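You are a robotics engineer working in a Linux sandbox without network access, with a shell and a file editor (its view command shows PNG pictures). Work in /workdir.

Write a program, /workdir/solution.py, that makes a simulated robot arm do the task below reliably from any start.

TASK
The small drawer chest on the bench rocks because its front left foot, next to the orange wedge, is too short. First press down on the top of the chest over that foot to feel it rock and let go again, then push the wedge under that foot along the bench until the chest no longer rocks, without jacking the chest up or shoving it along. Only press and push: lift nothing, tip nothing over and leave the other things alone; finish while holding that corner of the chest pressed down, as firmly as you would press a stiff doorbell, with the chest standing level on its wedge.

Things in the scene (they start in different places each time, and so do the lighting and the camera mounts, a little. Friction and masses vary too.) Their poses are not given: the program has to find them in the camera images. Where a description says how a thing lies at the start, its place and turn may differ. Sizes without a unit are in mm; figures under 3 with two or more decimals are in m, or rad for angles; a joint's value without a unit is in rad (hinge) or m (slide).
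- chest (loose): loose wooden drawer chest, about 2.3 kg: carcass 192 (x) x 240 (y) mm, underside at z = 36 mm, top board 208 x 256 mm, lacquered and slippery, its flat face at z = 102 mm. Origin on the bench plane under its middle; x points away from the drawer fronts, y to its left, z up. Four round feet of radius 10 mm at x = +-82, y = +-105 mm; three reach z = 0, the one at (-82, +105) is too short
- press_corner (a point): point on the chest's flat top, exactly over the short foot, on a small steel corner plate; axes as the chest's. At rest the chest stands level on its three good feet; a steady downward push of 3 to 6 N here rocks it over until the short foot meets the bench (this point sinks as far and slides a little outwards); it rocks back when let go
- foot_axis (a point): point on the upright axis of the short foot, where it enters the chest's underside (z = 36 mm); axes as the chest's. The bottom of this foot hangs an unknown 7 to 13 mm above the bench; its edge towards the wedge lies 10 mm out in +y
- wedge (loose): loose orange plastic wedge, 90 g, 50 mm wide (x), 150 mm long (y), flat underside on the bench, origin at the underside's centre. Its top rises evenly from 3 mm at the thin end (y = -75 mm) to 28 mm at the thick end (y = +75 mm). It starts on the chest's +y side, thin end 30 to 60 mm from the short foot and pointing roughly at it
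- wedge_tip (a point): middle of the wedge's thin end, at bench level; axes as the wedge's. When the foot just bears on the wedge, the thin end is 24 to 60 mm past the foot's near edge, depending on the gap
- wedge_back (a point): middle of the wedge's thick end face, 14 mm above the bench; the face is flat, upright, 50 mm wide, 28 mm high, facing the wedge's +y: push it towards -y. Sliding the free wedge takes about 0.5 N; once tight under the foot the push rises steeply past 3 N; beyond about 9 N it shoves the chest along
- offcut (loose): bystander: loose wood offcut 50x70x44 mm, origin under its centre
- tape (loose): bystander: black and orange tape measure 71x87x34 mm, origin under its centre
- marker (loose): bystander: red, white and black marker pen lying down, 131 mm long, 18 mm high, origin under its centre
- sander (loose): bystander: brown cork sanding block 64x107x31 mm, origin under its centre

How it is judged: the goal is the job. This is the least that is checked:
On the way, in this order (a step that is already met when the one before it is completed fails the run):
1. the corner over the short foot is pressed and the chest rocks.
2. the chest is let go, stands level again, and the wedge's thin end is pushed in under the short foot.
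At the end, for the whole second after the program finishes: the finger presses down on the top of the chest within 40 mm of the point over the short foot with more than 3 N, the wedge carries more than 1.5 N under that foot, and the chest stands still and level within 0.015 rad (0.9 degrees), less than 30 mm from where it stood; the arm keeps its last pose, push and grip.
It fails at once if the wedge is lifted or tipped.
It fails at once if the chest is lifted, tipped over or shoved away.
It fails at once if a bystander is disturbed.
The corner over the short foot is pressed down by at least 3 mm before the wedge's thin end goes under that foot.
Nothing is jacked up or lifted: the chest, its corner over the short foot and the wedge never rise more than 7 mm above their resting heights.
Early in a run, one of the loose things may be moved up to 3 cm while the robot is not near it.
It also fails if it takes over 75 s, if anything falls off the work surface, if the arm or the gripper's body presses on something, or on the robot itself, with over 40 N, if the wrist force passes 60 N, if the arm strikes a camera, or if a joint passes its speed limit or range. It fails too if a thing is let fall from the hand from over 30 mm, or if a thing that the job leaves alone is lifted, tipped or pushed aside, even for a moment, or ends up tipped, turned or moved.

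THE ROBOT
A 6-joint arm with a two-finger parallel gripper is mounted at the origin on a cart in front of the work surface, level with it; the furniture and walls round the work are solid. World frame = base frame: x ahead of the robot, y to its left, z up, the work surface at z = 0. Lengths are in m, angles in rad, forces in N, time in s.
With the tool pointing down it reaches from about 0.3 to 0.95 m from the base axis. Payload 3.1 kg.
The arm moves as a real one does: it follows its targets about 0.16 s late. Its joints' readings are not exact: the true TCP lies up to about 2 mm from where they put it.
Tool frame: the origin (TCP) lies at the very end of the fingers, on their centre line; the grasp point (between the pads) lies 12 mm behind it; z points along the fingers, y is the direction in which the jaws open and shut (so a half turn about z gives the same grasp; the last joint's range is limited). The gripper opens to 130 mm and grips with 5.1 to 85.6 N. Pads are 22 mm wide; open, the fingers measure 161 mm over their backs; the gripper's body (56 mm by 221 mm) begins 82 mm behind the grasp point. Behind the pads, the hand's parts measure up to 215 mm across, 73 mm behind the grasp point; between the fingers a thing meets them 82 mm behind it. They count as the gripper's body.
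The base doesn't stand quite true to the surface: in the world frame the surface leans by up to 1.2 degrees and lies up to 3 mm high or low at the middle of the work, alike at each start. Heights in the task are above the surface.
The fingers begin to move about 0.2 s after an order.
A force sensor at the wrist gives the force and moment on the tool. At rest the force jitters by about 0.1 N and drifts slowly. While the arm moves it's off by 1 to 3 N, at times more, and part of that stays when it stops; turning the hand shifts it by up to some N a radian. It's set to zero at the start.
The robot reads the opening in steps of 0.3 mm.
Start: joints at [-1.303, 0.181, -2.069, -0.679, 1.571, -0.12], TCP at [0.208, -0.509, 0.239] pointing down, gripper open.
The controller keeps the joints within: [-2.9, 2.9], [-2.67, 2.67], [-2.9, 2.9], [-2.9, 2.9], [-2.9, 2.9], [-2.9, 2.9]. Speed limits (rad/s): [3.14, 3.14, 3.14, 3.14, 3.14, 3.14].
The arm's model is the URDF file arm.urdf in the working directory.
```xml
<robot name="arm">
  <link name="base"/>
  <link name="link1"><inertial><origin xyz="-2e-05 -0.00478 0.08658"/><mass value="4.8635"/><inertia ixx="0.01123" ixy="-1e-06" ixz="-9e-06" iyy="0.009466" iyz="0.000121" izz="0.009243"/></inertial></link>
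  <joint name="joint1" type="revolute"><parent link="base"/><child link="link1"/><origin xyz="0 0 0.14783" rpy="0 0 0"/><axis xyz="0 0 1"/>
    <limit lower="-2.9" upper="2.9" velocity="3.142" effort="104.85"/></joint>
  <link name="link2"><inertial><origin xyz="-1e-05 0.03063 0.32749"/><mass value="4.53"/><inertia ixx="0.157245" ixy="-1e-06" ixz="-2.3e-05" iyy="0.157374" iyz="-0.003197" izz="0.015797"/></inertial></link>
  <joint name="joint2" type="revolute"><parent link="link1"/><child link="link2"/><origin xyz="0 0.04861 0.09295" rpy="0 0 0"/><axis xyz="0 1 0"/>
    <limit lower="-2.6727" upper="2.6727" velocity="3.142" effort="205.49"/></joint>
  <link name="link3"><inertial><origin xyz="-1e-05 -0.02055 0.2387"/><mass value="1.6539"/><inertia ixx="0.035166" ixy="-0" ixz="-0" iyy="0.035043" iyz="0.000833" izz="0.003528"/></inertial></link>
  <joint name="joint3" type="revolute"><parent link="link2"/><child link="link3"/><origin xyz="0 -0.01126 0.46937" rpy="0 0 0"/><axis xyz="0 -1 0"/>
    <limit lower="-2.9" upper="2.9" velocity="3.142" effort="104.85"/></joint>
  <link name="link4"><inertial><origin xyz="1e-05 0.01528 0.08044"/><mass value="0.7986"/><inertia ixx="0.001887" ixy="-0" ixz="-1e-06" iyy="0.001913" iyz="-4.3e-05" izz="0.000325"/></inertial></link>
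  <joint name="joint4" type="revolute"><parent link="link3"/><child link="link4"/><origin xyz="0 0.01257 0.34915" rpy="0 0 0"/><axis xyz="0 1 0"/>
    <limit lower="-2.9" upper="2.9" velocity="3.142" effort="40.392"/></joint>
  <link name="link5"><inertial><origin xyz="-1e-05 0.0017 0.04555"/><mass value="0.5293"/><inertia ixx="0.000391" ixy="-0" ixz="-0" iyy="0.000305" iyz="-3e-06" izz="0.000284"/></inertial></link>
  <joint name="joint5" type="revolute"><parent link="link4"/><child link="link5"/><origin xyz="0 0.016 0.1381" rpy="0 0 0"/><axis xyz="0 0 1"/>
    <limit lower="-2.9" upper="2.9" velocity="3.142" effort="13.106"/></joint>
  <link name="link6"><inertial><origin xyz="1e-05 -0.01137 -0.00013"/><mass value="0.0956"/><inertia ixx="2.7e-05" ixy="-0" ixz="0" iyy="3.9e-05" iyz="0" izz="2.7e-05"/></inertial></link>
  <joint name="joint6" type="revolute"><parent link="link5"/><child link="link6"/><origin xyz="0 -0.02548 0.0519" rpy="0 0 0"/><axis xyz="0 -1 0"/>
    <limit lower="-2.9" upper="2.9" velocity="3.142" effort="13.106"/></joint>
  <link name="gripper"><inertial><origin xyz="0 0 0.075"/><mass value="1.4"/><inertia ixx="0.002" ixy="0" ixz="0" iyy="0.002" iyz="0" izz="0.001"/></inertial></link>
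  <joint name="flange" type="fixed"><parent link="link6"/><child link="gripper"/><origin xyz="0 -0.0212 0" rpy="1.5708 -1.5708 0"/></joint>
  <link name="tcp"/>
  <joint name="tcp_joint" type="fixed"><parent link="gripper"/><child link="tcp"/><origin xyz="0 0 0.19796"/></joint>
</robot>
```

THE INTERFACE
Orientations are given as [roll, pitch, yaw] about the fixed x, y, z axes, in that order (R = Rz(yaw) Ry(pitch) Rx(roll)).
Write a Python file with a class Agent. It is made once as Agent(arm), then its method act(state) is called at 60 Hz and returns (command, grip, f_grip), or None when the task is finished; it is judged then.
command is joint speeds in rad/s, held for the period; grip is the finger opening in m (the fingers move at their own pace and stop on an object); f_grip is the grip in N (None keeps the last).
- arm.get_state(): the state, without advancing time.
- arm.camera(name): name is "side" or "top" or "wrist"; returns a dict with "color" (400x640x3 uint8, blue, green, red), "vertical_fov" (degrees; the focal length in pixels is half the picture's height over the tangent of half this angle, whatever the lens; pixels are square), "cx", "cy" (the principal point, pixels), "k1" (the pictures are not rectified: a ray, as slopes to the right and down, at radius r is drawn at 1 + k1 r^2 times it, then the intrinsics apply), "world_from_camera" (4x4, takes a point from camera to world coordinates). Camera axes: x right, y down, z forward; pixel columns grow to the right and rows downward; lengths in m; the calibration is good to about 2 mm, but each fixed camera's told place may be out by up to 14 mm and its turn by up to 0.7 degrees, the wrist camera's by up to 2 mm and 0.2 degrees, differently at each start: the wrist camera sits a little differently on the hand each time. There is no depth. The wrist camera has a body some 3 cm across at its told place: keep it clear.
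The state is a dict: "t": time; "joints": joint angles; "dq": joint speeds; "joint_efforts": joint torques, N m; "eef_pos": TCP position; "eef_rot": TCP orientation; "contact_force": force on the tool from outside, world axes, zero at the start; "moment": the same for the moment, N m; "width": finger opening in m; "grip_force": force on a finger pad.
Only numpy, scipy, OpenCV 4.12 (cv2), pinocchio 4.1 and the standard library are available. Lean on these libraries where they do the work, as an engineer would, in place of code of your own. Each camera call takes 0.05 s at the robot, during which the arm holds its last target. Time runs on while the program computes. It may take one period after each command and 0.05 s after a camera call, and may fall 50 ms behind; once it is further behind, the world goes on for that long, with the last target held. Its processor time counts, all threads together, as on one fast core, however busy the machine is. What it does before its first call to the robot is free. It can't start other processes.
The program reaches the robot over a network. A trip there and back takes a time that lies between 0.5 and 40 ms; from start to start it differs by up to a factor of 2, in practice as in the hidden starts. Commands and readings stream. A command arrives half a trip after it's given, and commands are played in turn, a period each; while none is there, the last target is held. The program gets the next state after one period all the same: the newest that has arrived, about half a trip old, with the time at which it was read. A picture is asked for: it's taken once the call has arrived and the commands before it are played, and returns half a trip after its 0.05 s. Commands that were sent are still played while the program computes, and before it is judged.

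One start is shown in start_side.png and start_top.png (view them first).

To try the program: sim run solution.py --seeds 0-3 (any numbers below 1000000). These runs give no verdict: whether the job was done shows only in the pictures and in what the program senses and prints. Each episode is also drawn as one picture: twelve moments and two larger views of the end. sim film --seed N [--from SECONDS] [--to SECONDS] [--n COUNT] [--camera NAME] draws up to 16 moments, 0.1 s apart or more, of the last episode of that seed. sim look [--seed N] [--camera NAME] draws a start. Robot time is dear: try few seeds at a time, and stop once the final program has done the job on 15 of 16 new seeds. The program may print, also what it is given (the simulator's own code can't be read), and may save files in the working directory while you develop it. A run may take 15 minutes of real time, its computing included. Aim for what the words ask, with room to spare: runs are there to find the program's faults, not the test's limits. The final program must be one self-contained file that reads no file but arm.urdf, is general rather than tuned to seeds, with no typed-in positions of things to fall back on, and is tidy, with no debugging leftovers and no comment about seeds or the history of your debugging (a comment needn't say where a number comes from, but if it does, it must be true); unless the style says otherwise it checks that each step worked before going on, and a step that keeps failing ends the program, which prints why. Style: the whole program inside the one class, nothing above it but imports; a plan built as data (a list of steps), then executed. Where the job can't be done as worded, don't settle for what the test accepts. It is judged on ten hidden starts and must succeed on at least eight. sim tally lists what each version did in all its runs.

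View /workdir/start_side.png

View /workdir/start_top.png

```bash
cd /workdir; ls -la; sim --help; sim run --help; sim look --help; sim film --help; nproc; python3 -V
```

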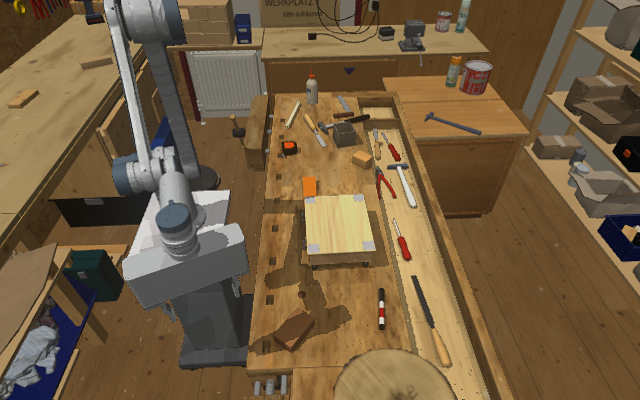

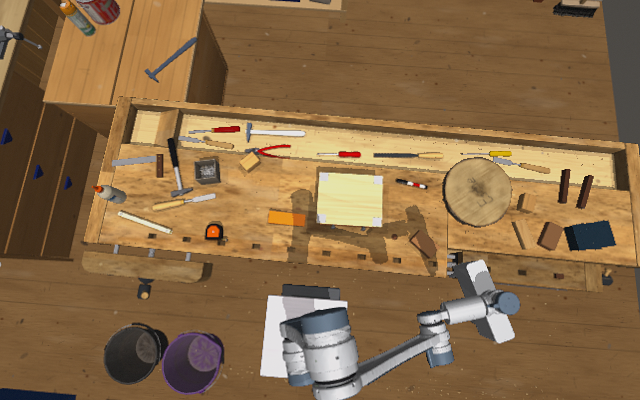

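```text
total 764
drwxr-xr-x  3 agent agent   4096 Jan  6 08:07 .
drwxr-xr-x 23 root  root    4096 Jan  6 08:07 ..
-rw-r--r--  1 agent agent   3044 Jan  1  1970 arm.urdf
drwxr-xr-x  2 agent agent   4096 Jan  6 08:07 pics
-rw-r--r--  1 agent agent 395020 Jan  1  1970 start_side.png
-rw-r--r--  1 agent agent 366210 Jan  1  1970 start_top.png
usage: sim [-h] {run,look,film,tally} ...

positional arguments:
  {run,look,film,tally}

options:
  -h, --help            show this help message and exit
usage: sim run [-h] [--seeds SEEDS] [--film] program

positional arguments:
  program

options:
  -h, --help     show this help message and exit
  --seeds SEEDS
  --film
usage: sim look [-h] [--seed SEED] [--camera CAMERA]

options:
  -h, --help       show this help message and exit
  --seed SEED
  --camera CAMERA
usage: sim film [-h] [--seed SEED] [--from START] [--to STOP] [--n N]
                [--camera CAMERA]

options:
  -h, --help       show this help message and exit
  --seed SEED
  --from START
  --to STOP
  --n N
  --camera CAMERA
4
Python 3.13.15
```

```bash
cd /workdir; for s in 1 2 3 4; do sim look --seed $s --camera top; done; sim look --seed 1 --camera wrist; sim look --seed 1 --camera side; ls pics; sim tally
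```

```text
picture: /workdir/pics/look_1.png
picture: /workdir/pics/look_2.png
picture: /workdir/pics/look_3.png
picture: /workdir/pics/look_4.png
picture: /workdir/pics/look_5.png
picture: /workdir/pics/look_6.png
look_1.png
look_2.png
look_3.png
look_4.png
look_5.png
look_6.png
no runs yet
```

```bash
cd /workdir/pics; python3 -c "
import cv2,numpy as np
I=[cv2.imread(f'look_{i}.png') for i in range(1,7)]
print([i.shape for i in I])
cv2.imwrite('m.png',np.vstack([np.hstack(I[k:k+2]) for k in (0,2,4)]))"
```

View /workdir/pics/m.png

```text
[(400, 640, 3), (400, 640, 3), (400, 640, 3), (400, 640, 3), (400, 640, 3), (400, 640, 3)]
```

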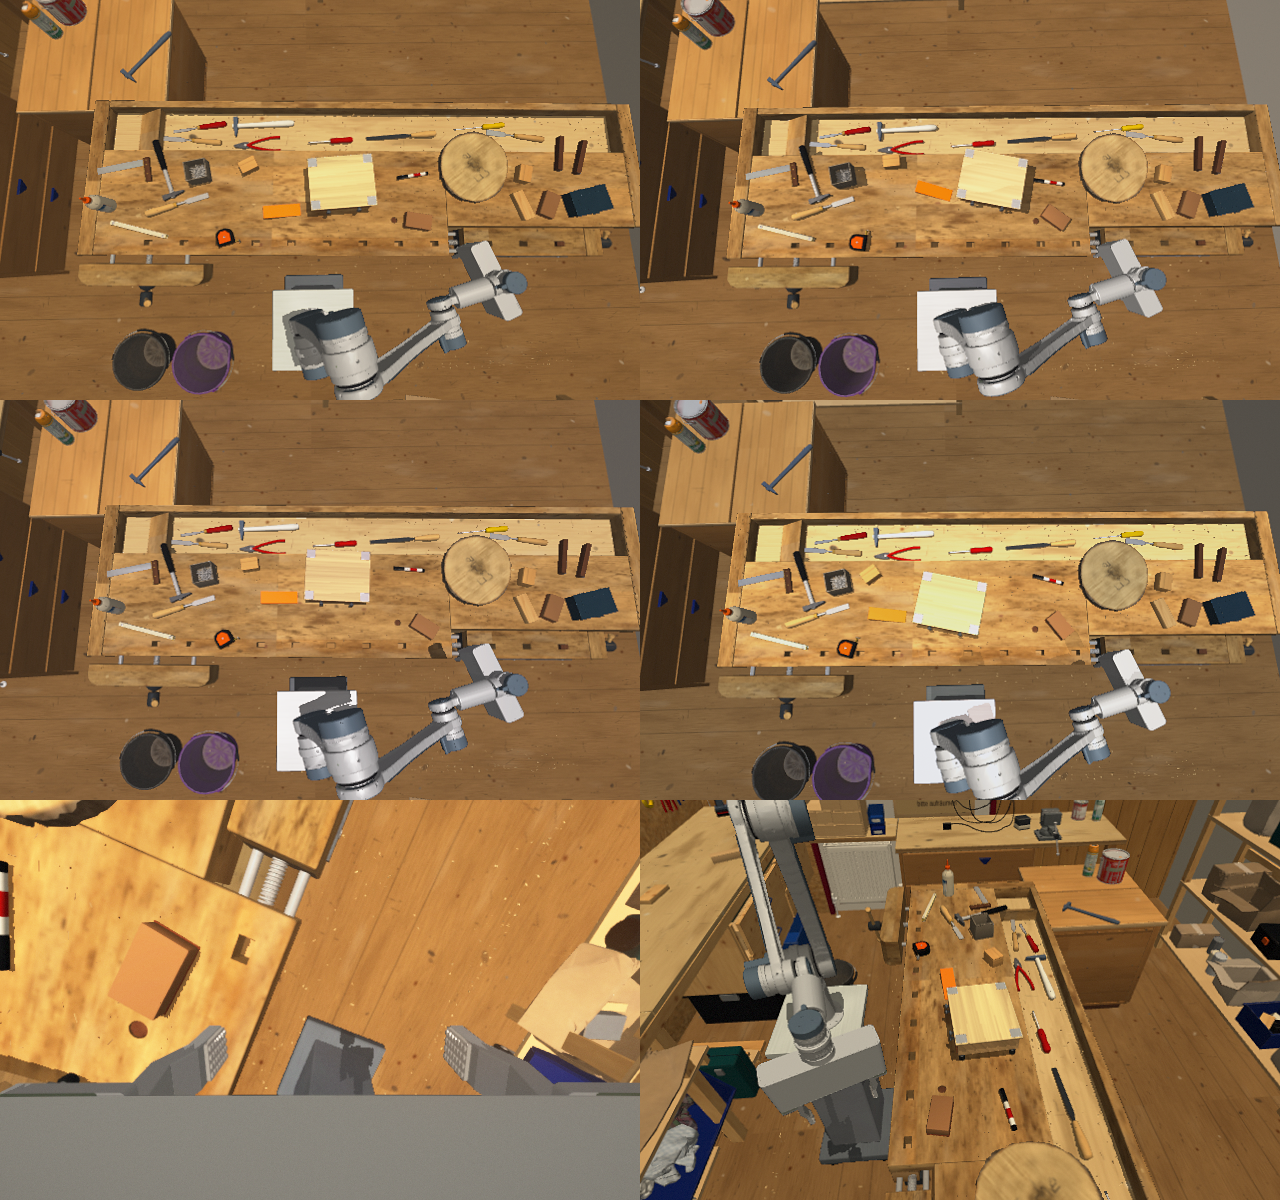

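```bash
cd /workdir; mkdir -p dev; cat > dev/p0.py <<'E'
import numpy as np, pickle
from scipy.spatial.transform import Rotation as R
class Agent:
    def __init__(s,arm): s.arm=arm
    def act(s,st):
        np.set_printoptions(precision=4,suppress=True)
        print(st)
        T=np.eye(4);T[:3,:3]=R.from_euler('xyz',st['eef_rot']).as_matrix();T[:3,3]=st['eef_pos']
        print(T)
        for n in ('side','top','wrist'):
            c=s.arm.camera(n);print(n,{k:v for k,v in c.items() if k!='color'})
        print(np.linalg.inv(T)@c['world_from_camera'])
        return None
E
sim run dev/p0.py --seeds 1
```

```text
seed 1: ran (1.46 s)
  peaks (forces smoothed over 0.04 s; joint_speed as a share of its limit): {'wrist_N': 0.33, 'joint_speed': 0.0}
  printed:
    {'t': 0.0, 'joints': array([-1.3046,  0.1849, -2.0735, -0.6768,  1.568 , -0.1202]), 'dq': array([-0.0009,  0.0031, -0.0055,  0.0029,  0.0031,  0.0024]), 'joint_efforts': array([  0.427 , -22.1462,  14.5178,  -4.3696,   0.1672,   0.0356]), 'eef_pos': array([ 0.2059, -0.5072,  0.2339]), 'eef_rot': array([ 3.1401,  0.011 , -1.1844]), 'contact_force': array([0., 0., 0.]), 'moment': array([0.0089, 0.0059, 0.0033]), 'grip_force': 0.0, 'width': 0.130245}
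    [[ 0.3768 -0.9263 -0.0055  0.2059]
     [-0.9262 -0.3768  0.0096 -0.5072]
     [-0.011   0.0015 -0.9999  0.2339]
     [ 0.      0.      0.      1.    ]]
    side {'vertical_fov': 54.95237093017486, 'cx': 321.53994990616036, 'cy': 199.23243122618666, 'k1': 0.01708882094311143, 'world_from_camera': array([[ 0.9966, -0.0713,  0.0422,  0.4531],
           [-0.0804, -0.7067,  0.703 , -0.9701],
           [-0.0203, -0.7039, -0.71  ,  1.0062],
           [ 0.    ,  0.    ,  0.    ,  1.    ]])}
    top {'vertical_fov': 61.034105889671835, 'cx': 317.7892597925167, 'cy': 199.28169224617446, 'k1': -0.0076115808693323775, 'world_from_camera': array([[-0.0187, -0.9879,  0.154 ,  0.2849],
           [-0.9997,  0.0161, -0.0184,  0.0155],
           [ 0.0157, -0.1543, -0.9879,  1.381 ],
           [ 0.    ,  0.    ,  0.    ,  1.    ]])}
    wrist {'vertical_fov': 65.1393081891035, 'cx': 324.13287560353353, 'cy': 196.9059239819187, 'k1': 0.015175918100830289, 'world_from_camera': array([[-0.9264, -0.3641, -0.0964,  0.2403],
           [-0.3766,  0.8967,  0.2324, -0.5721],
           [ 0.0019,  0.2516, -0.9678,  0.4108],
           [ 0.    ,  0.    ,  0.    ,  1.    ]])}
    [[-0.0002 -0.9705 -0.241   0.0712]
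     [ 1.     -0.0003  0.0003 -0.0071]
     [-0.0004 -0.241   0.9705 -0.1777]
     [ 0.      0.      0.      1.    ]]
1 run
```

```bash
cd /workdir; cat > dev/p1.py <<'E'
import numpy as np, pickle, time, pinocchio as pin
class Agent:
    def __init__(s,arm):
        s.arm=arm; s.m=pin.buildModelFromUrdf('arm.urdf'); s.d=s.m.createData(); s.f=s.m.getFrameId('tcp')
        s.g=None; s.w=0.13; s.log=[]; s.pics=[]
    def fk(s,q):
        pin.framesForwardKinematics(s.m,s.d,q); return s.d.oMf[s.f].copy()
    def step(s,p,R):
        q=s.q.copy()
        for _ in range(3):
            T=s.fk(q); e=np.r_[p-T.translation,pin.log3(R@T.rotation.T)]
            q+=np.linalg.solve(pin.computeFrameJacobian(s.m,s.d,q,s.f,pin.LOCAL_WORLD_ALIGNED),e)
        v=(q-s.q)*60; s.q=q; return v
    def move(s,p,yaw,T):
        A=s.fk(s.q); R=pin.rpy.rpyToMatrix(np.pi,0,yaw); w=pin.log3(R@A.rotation.T); n=int(T*60)
        for i in range(1,n+1):
            u=i/n; u=u**3*(10-15*u+6*u*u)
            yield s.step(A.translation+u*(np.array(p)-A.translation),pin.exp3(u*w)@A.rotation)
    def wait(s,T):
        for _ in range(int(T*60)): yield np.zeros(6)
    def run(s):
        s.q=s.st['joints'].copy()
        s.pics+= [s.arm.camera('top'),s.arm.camera('side')]
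        yield from s.move([0.52,-0.02,0.34],-np.pi/2,2.2); yield from s.wait(.6)
        s.pics.append(s.arm.camera('wrist'))
        yield from s.move([0.47,0.12,0.17],-np.pi/2,1.2); yield from s.wait(.6)
        s.pics.append(s.arm.camera('wrist'))
        s.w=0.0
        yield from s.wait(1.2)
        s.pics.append(s.arm.camera('wrist'))
        pickle.dump((s.pics,s.log),open(f'dev/d_{time.time_ns()}.pkl','wb'))
    def act(s,st):
        s.st=st
        if s.g is None: s.g=s.run()
        v=next(s.g,None)
        s.log.append((st,s.q.copy()))
        return None if v is None else (v,s.w,20)
E
sim run dev/p1.py --seeds 1-5; ls dev pics
python3 -c "
import pickle,glob,cv2,numpy as np
D=[pickle.load(open(f,'rb')) for f in sorted(glob.glob('dev/d_*.pkl'))]
cv2.imwrite('pics/m.png',np.vstack([np.hstack([p['color'] for p in d[0][2:5]]) for d in D]))"
```

View /workdir/pics/m.png

```text
seed 1: ran (7.36 s)
  peaks (forces smoothed over 0.04 s; joint_speed as a share of its limit): {'wrist_N': 1.68, 'joint_speed': 0.44}
seed 2: ran (7.36 s)
  peaks (forces smoothed over 0.04 s; joint_speed as a share of its limit): {'wrist_N': 1.68, 'joint_speed': 0.44}
seed 3: ran (7.36 s)
  peaks (forces smoothed over 0.04 s; joint_speed as a share of its limit): {'wrist_N': 1.68, 'joint_speed': 0.44}
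seed 4: ran (7.37 s)
  peaks (forces smoothed over 0.04 s; joint_speed as a share of its limit): {'wrist_N': 1.68, 'joint_speed': 0.44}
seed 5: ran (7.36 s)
  peaks (forces smoothed over 0.04 s; joint_speed as a share of its limit): {'wrist_N': 1.68, 'joint_speed': 0.44}
seed 1 drawn, picture: /workdir/pics/film_6_1.png
seed 2 drawn, picture: /workdir/pics/film_6_2.png
seed 3 drawn, picture: /workdir/pics/film_6_3.png
seed 4 drawn, picture: /workdir/pics/film_6_4.png
seed 5 drawn, picture: /workdir/pics/film_6_5.png
5 run
dev:
d_1799222953686940757.pkl
d_1799222953791136302.pkl
d_1799222954260692038.pkl
d_1799222954399588217.pkl
d_1799222961468737743.pkl
p0.py
p1.py

pics:
film_6_1.png
film_6_2.png
film_6_3.png
film_6_4.png
film_6_5.png
look_1.png
look_2.png
look_3.png
look_4.png
look_5.png
look_6.png
m.png
```

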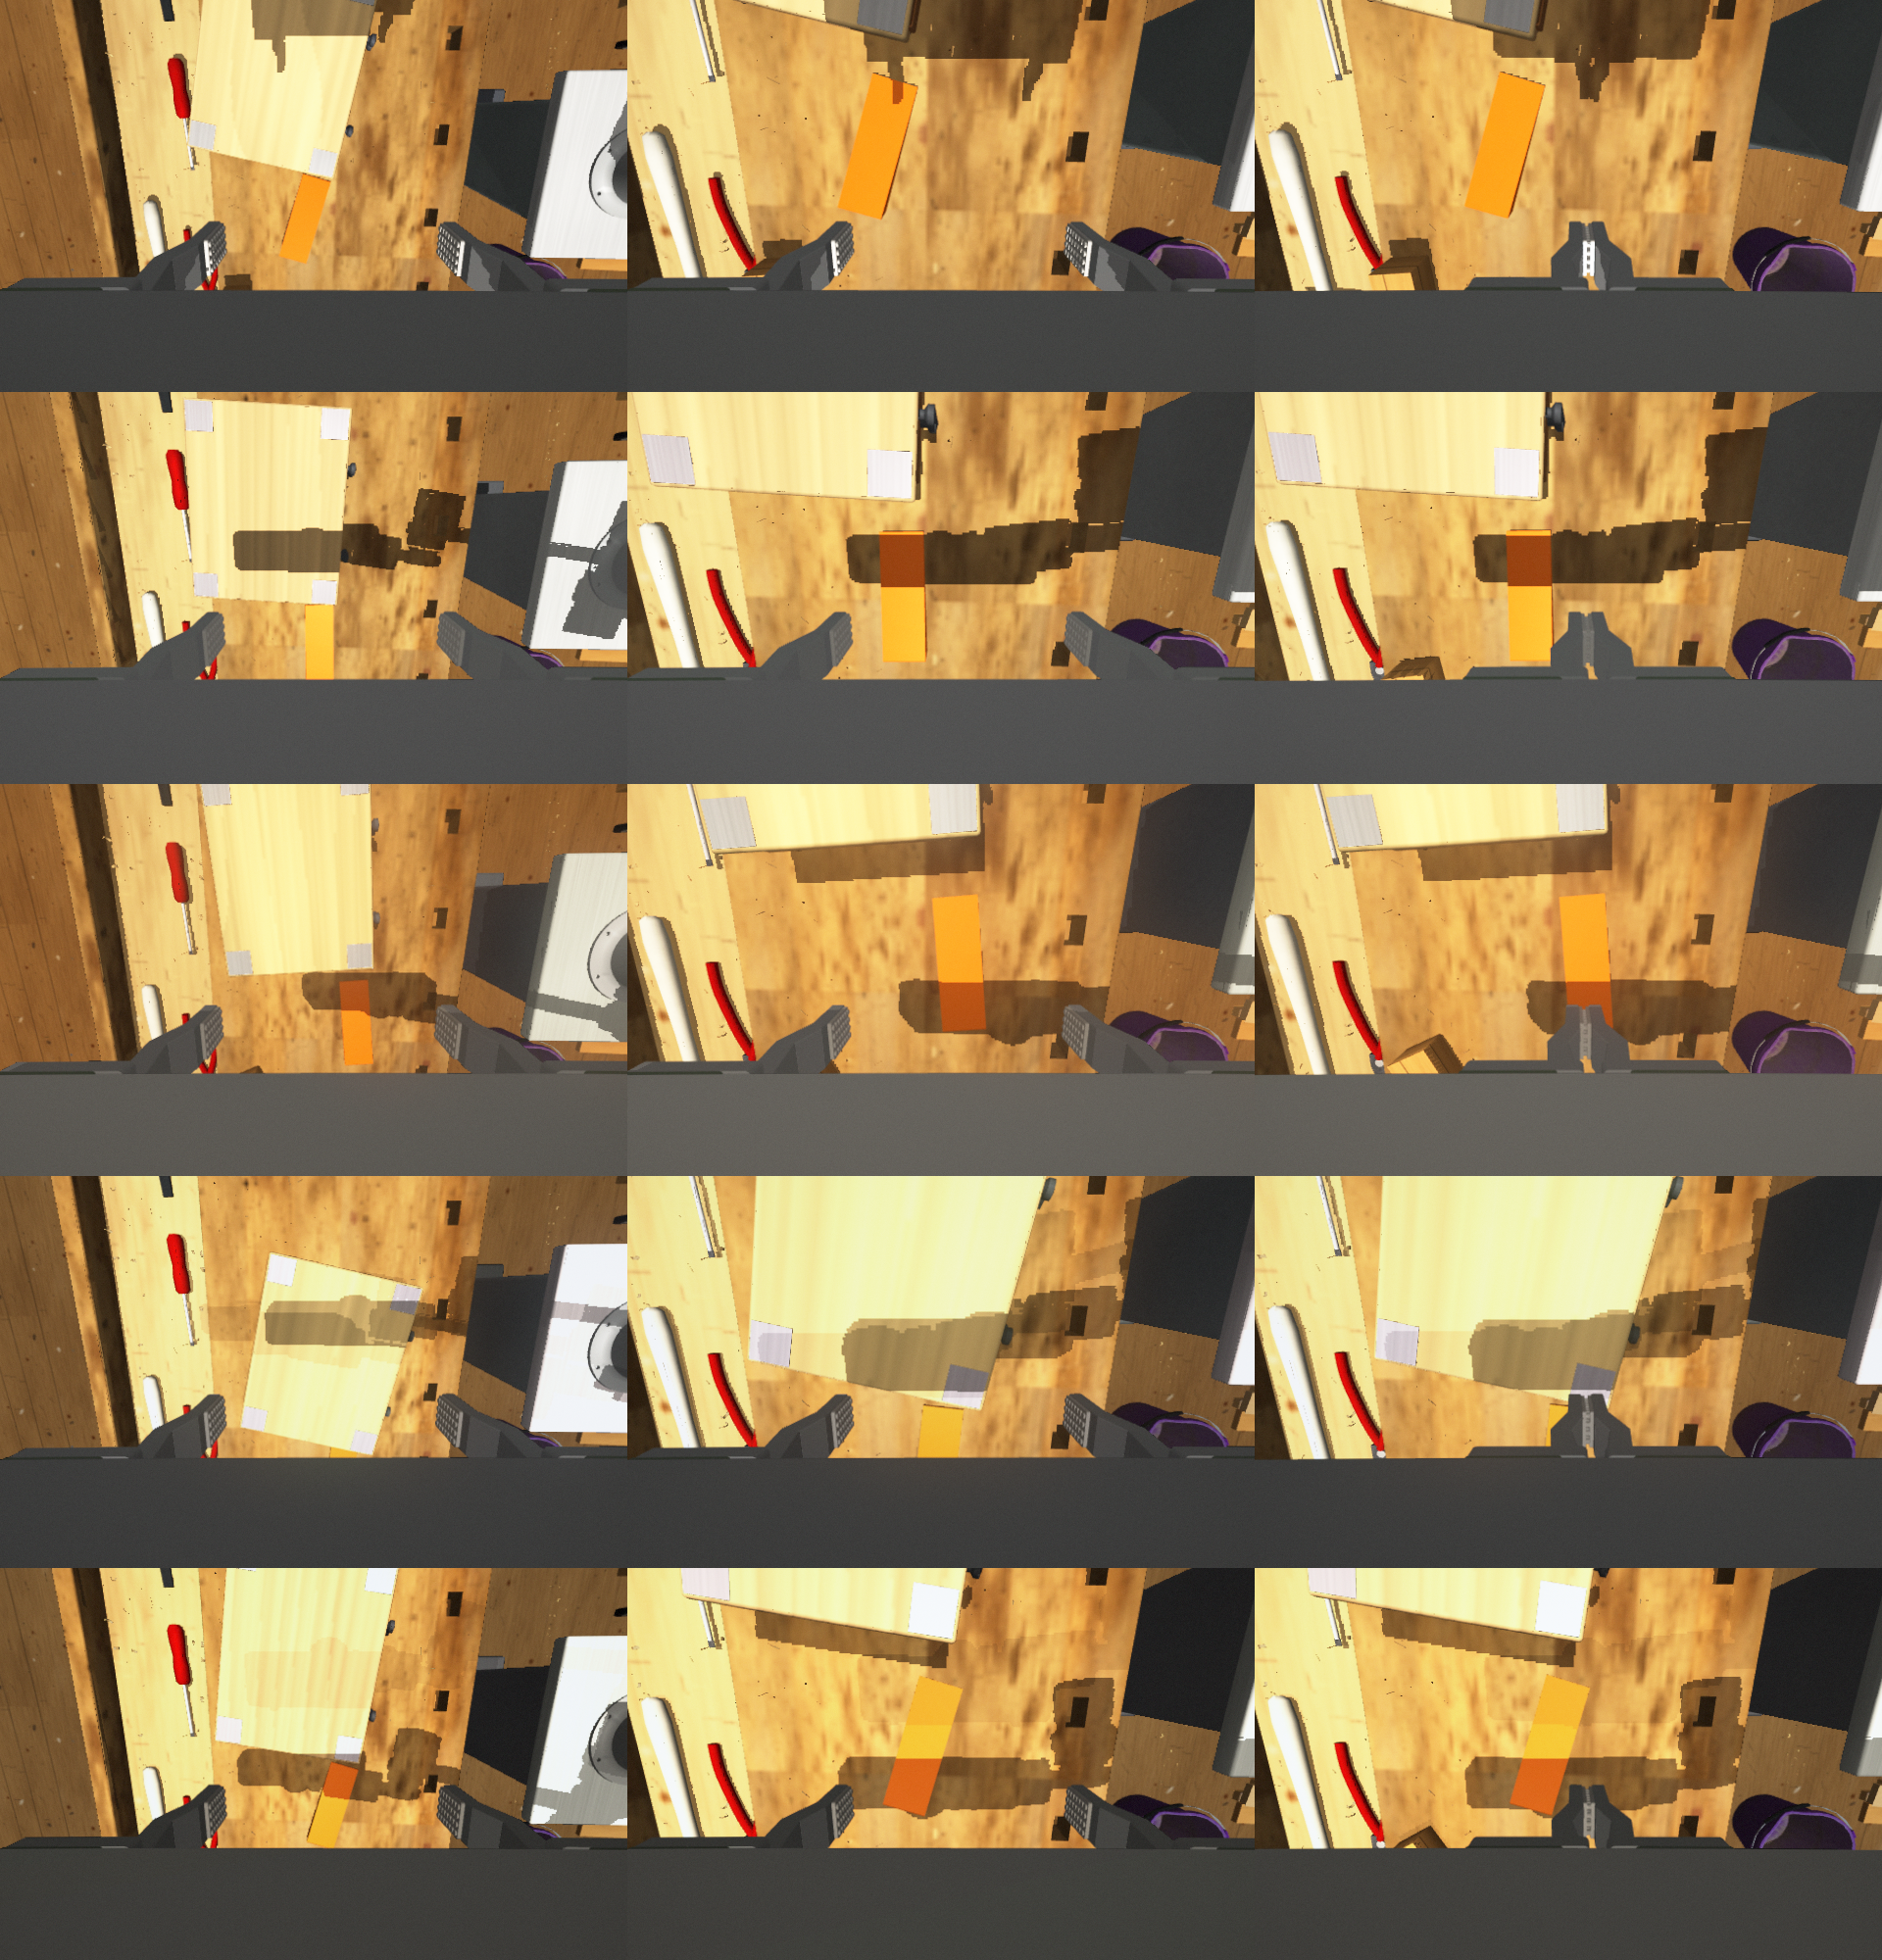

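```bash
cd /workdir; python3 -c "
import pickle,glob,cv2,numpy as np
np.set_printoptions(precision=3,suppress=True,linewidth=200)
D=[pickle.load(open(f,'rb')) for f in sorted(glob.glob('dev/d_*.pkl'))]
S=lambda p:cv2.cvtColor(p['color'],cv2.COLOR_BGR2HSV)[...,1]
cv2.imwrite('pics/m.png',np.vstack([np.hstack([cv2.resize(S(d[0][0])[100:300,160:480],(640,400)),S(d[0][2]),S(d[0][3])]) for d in D]))
for st,q in D[0][1][::10]: print(round(st['t'],2),st['contact_force'],st['moment'],st['eef_pos'],(st['joints']-q)*1000,st['width'])
"; python3 -c "import matplotlib"
```

View /workdir/pics/m.png

```text
0.0 [0. 0. 0.] [-0.     0.001  0.001] [ 0.206 -0.507  0.234] [-0.003  0.003  0.003 -0.001 -0.    -0.005] 0.130245
0.27 [ 0.075 -0.332 -0.031] [0.001 0.007 0.002] [ 0.206 -0.507  0.234] [-4.025  4.038  3.36  -0.656 -0.061 -5.986] 0.130245
0.43 [-0.582 -1.334 -0.591] [-0.063  0.03   0.005] [ 0.209 -0.505  0.237] [-19.354  17.779  18.589  -4.547   0.851 -27.822] 0.12996
0.6 [-1.198 -0.656  0.07 ] [-0.064  0.048 -0.001] [ 0.219 -0.492  0.242] [-43.606  36.925  33.476 -13.678   1.278 -63.336] 0.12996
0.77 [-0.169 -2.398 -0.756] [-0.061  0.039  0.007] [ 0.238 -0.463  0.248] [ -76.      56.072   41.196  -25.153    0.942 -107.851] 0.12996
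0.93 [-1.028 -2.013 -0.087] [-0.05   0.047  0.007] [ 0.267 -0.42   0.258] [-113.442   65.128   35.151  -40.123    0.796 -155.459] 0.12996
1.1 [ 0.03  -1.394  0.891] [-0.029  0.019  0.009] [ 0.304 -0.363  0.271] [-148.953   55.992   14.564  -51.649    1.012 -197.459] 0.12996
1.27 [-2.45  -2.702  1.589] [-0.044 -0.033  0.001] [ 0.346 -0.297  0.285] [-170.842   28.665  -14.857  -53.742    1.604 -221.713] 0.12996
1.43 [ 0.472 -1.115 -2.244] [ 0.014 -0.022  0.008] [ 0.389 -0.228  0.297] [-168.648   -4.707  -44.938  -46.325    2.332 -218.424] 0.12996
1.6 [ 0.445  1.283 -0.234] [ 0.012 -0.01   0.005] [ 0.43  -0.162  0.312] [-140.716  -31.477  -60.112  -37.672    2.951 -187.208] 0.12996
1.77 [ 1.216 -1.425 -0.752] [ 0.075 -0.032  0.015] [ 0.466 -0.104  0.325] [-101.705  -40.597  -60.219  -29.585    9.008 -139.316] 0.12996
1.93 [-2.085  0.033 -0.006] [ 0.075 -0.036  0.002] [ 0.493 -0.06   0.334] [-61.378 -35.065 -46.387 -21.479   9.481 -87.238] 0.12996
2.1 [ 0.508  0.227 -0.374] [ 0.068 -0.02   0.006] [ 0.51  -0.032  0.34 ] [-26.646 -22.726 -25.555 -13.022   9.203 -40.927] 0.12996
2.27 [ 0.29  -0.254  0.211] [ 0.057 -0.013 -0.   ] [ 0.518 -0.02   0.343] [ -4.258 -11.029  -6.533  -5.939   6.559 -10.297] 0.12996
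2.43 [-0.513 -0.553  0.33 ] [ 0.024 -0.006  0.013] [ 0.521 -0.019  0.344] [ 1.372 -5.863  1.453 -3.169  3.415 -0.74 ] 0.12996
2.6 [-0.401 -1.571  0.26 ] [-0.053  0.014 -0.005] [ 0.521 -0.021  0.345] [-1.583 -4.582  3.287 -2.635 -0.721  0.386] 0.12996
2.77 [-0.328 -0.734  0.177] [0.006 0.021 0.014] [ 0.522 -0.02   0.345] [-0.49  -4.213  3.829 -2.625  0.928  0.415] 0.12996
2.99 [-0.181 -0.906  0.104] [0.02  0.006 0.002] [ 0.522 -0.019  0.345] [ 0.685 -4.099  4.428 -2.092  2.09   0.238] 0.12996
3.16 [-0.288 -1.336  0.314] [-0.021  0.029  0.013] [ 0.522 -0.018  0.345] [-8.605 -5.143 25.989 20.708  2.348 -9.906] 0.12996
3.33 [ 0.388 -2.334  1.185] [-0.056 -0.014  0.004] [ 0.52  -0.011  0.336] [-32.273 -11.681  69.436  68.162   2.461 -33.234] 0.12996
3.49 [-1.021 -1.125  1.39 ] [-0.051  0.009  0.017] [0.513 0.01  0.31 ] [-56.221 -29.152 101.791 118.486   2.485 -57.259] 0.12996
3.66 [-0.94  -2.059  0.077] [-0.012  0.004  0.013] [0.502 0.042 0.271] [-66.879 -52.743 103.552 144.685   2.667 -68.324] 0.12996
3.83 [-0.561 -0.018  0.4  ] [0.036 0.024 0.009] [0.49  0.077 0.229] [-57.002 -61.483  77.347 128.744   2.861 -59.136] 0.12996
3.99 [ 0.577  1.168 -0.8  ] [0.026 0.    0.013] [0.479 0.107 0.196] [-28.035 -41.949  41.392  74.715   8.215 -33.818] 0.12996
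4.16 [-2.033  0.088 -0.255] [0.053 0.032 0.014] [0.474 0.121 0.179] [ -3.408 -13.813  14.554  19.872   8.446  -8.973] 0.12996
4.33 [ 0.179 -0.59   0.166] [0.019 0.009 0.007] [0.473 0.123 0.175] [ 2.364 -5.45   6.542  1.2    4.808 -1.238] 0.12996
4.49 [-0.487  0.262  0.684] [0.035 0.018 0.002] [0.473 0.12  0.174] [-0.368 -4.502  4.934 -1.826  0.277 -0.092] 0.12996
4.66 [-0.205 -0.372  0.732] [0.012 0.017 0.006] [0.473 0.121 0.174] [ 0.272 -4.273  4.444 -2.299  1.303 -0.013] 0.12996
4.88 [ 0.183 -0.75   0.44 ] [0.009 0.018 0.012] [0.473 0.121 0.174] [ 0.441 -4.124  4.38  -2.392  2.186 -0.015] 0.12996
5.04 [-0.114 -0.572  0.266] [0.005 0.006 0.005] [0.473 0.122 0.174] [ 1.14  -4.081  4.365 -2.411  2.506 -0.011] 0.12653999999999999
5.21 [-0.106 -0.798  0.292] [-0.     0.024  0.011] [0.473 0.122 0.174] [ 1.467 -4.073  4.037 -2.391  2.658 -0.01 ] 0.082935
5.38 [-0.127 -0.588  0.295] [-0.002  0.016  0.01 ] [0.473 0.122 0.174] [ 1.556 -4.074  4.033 -2.391  2.727 -0.016] 0.03306
5.54 [-0.22  -0.686  0.366] [-0.004  0.009  0.01 ] [0.473 0.122 0.174] [ 1.577 -4.076  4.037 -2.387  2.761 -0.013] 0.00171
5.71 [ 0.009 -0.767  0.513] [0.014 0.009 0.002] [0.473 0.122 0.174] [ 1.581 -4.077  4.033 -2.685  2.775 -0.013] 0.00057
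5.88 [-0.097 -0.75   0.537] [-0.007  0.026  0.014] [0.473 0.122 0.174] [ 1.577 -4.078  4.04  -2.695  2.773 -0.014] 0.00057
Traceback (most recent call last):
  File "<string>", line 1, in <module>
    import matplotlib
ModuleNotFoundError: No module named 'matplotlib'
```

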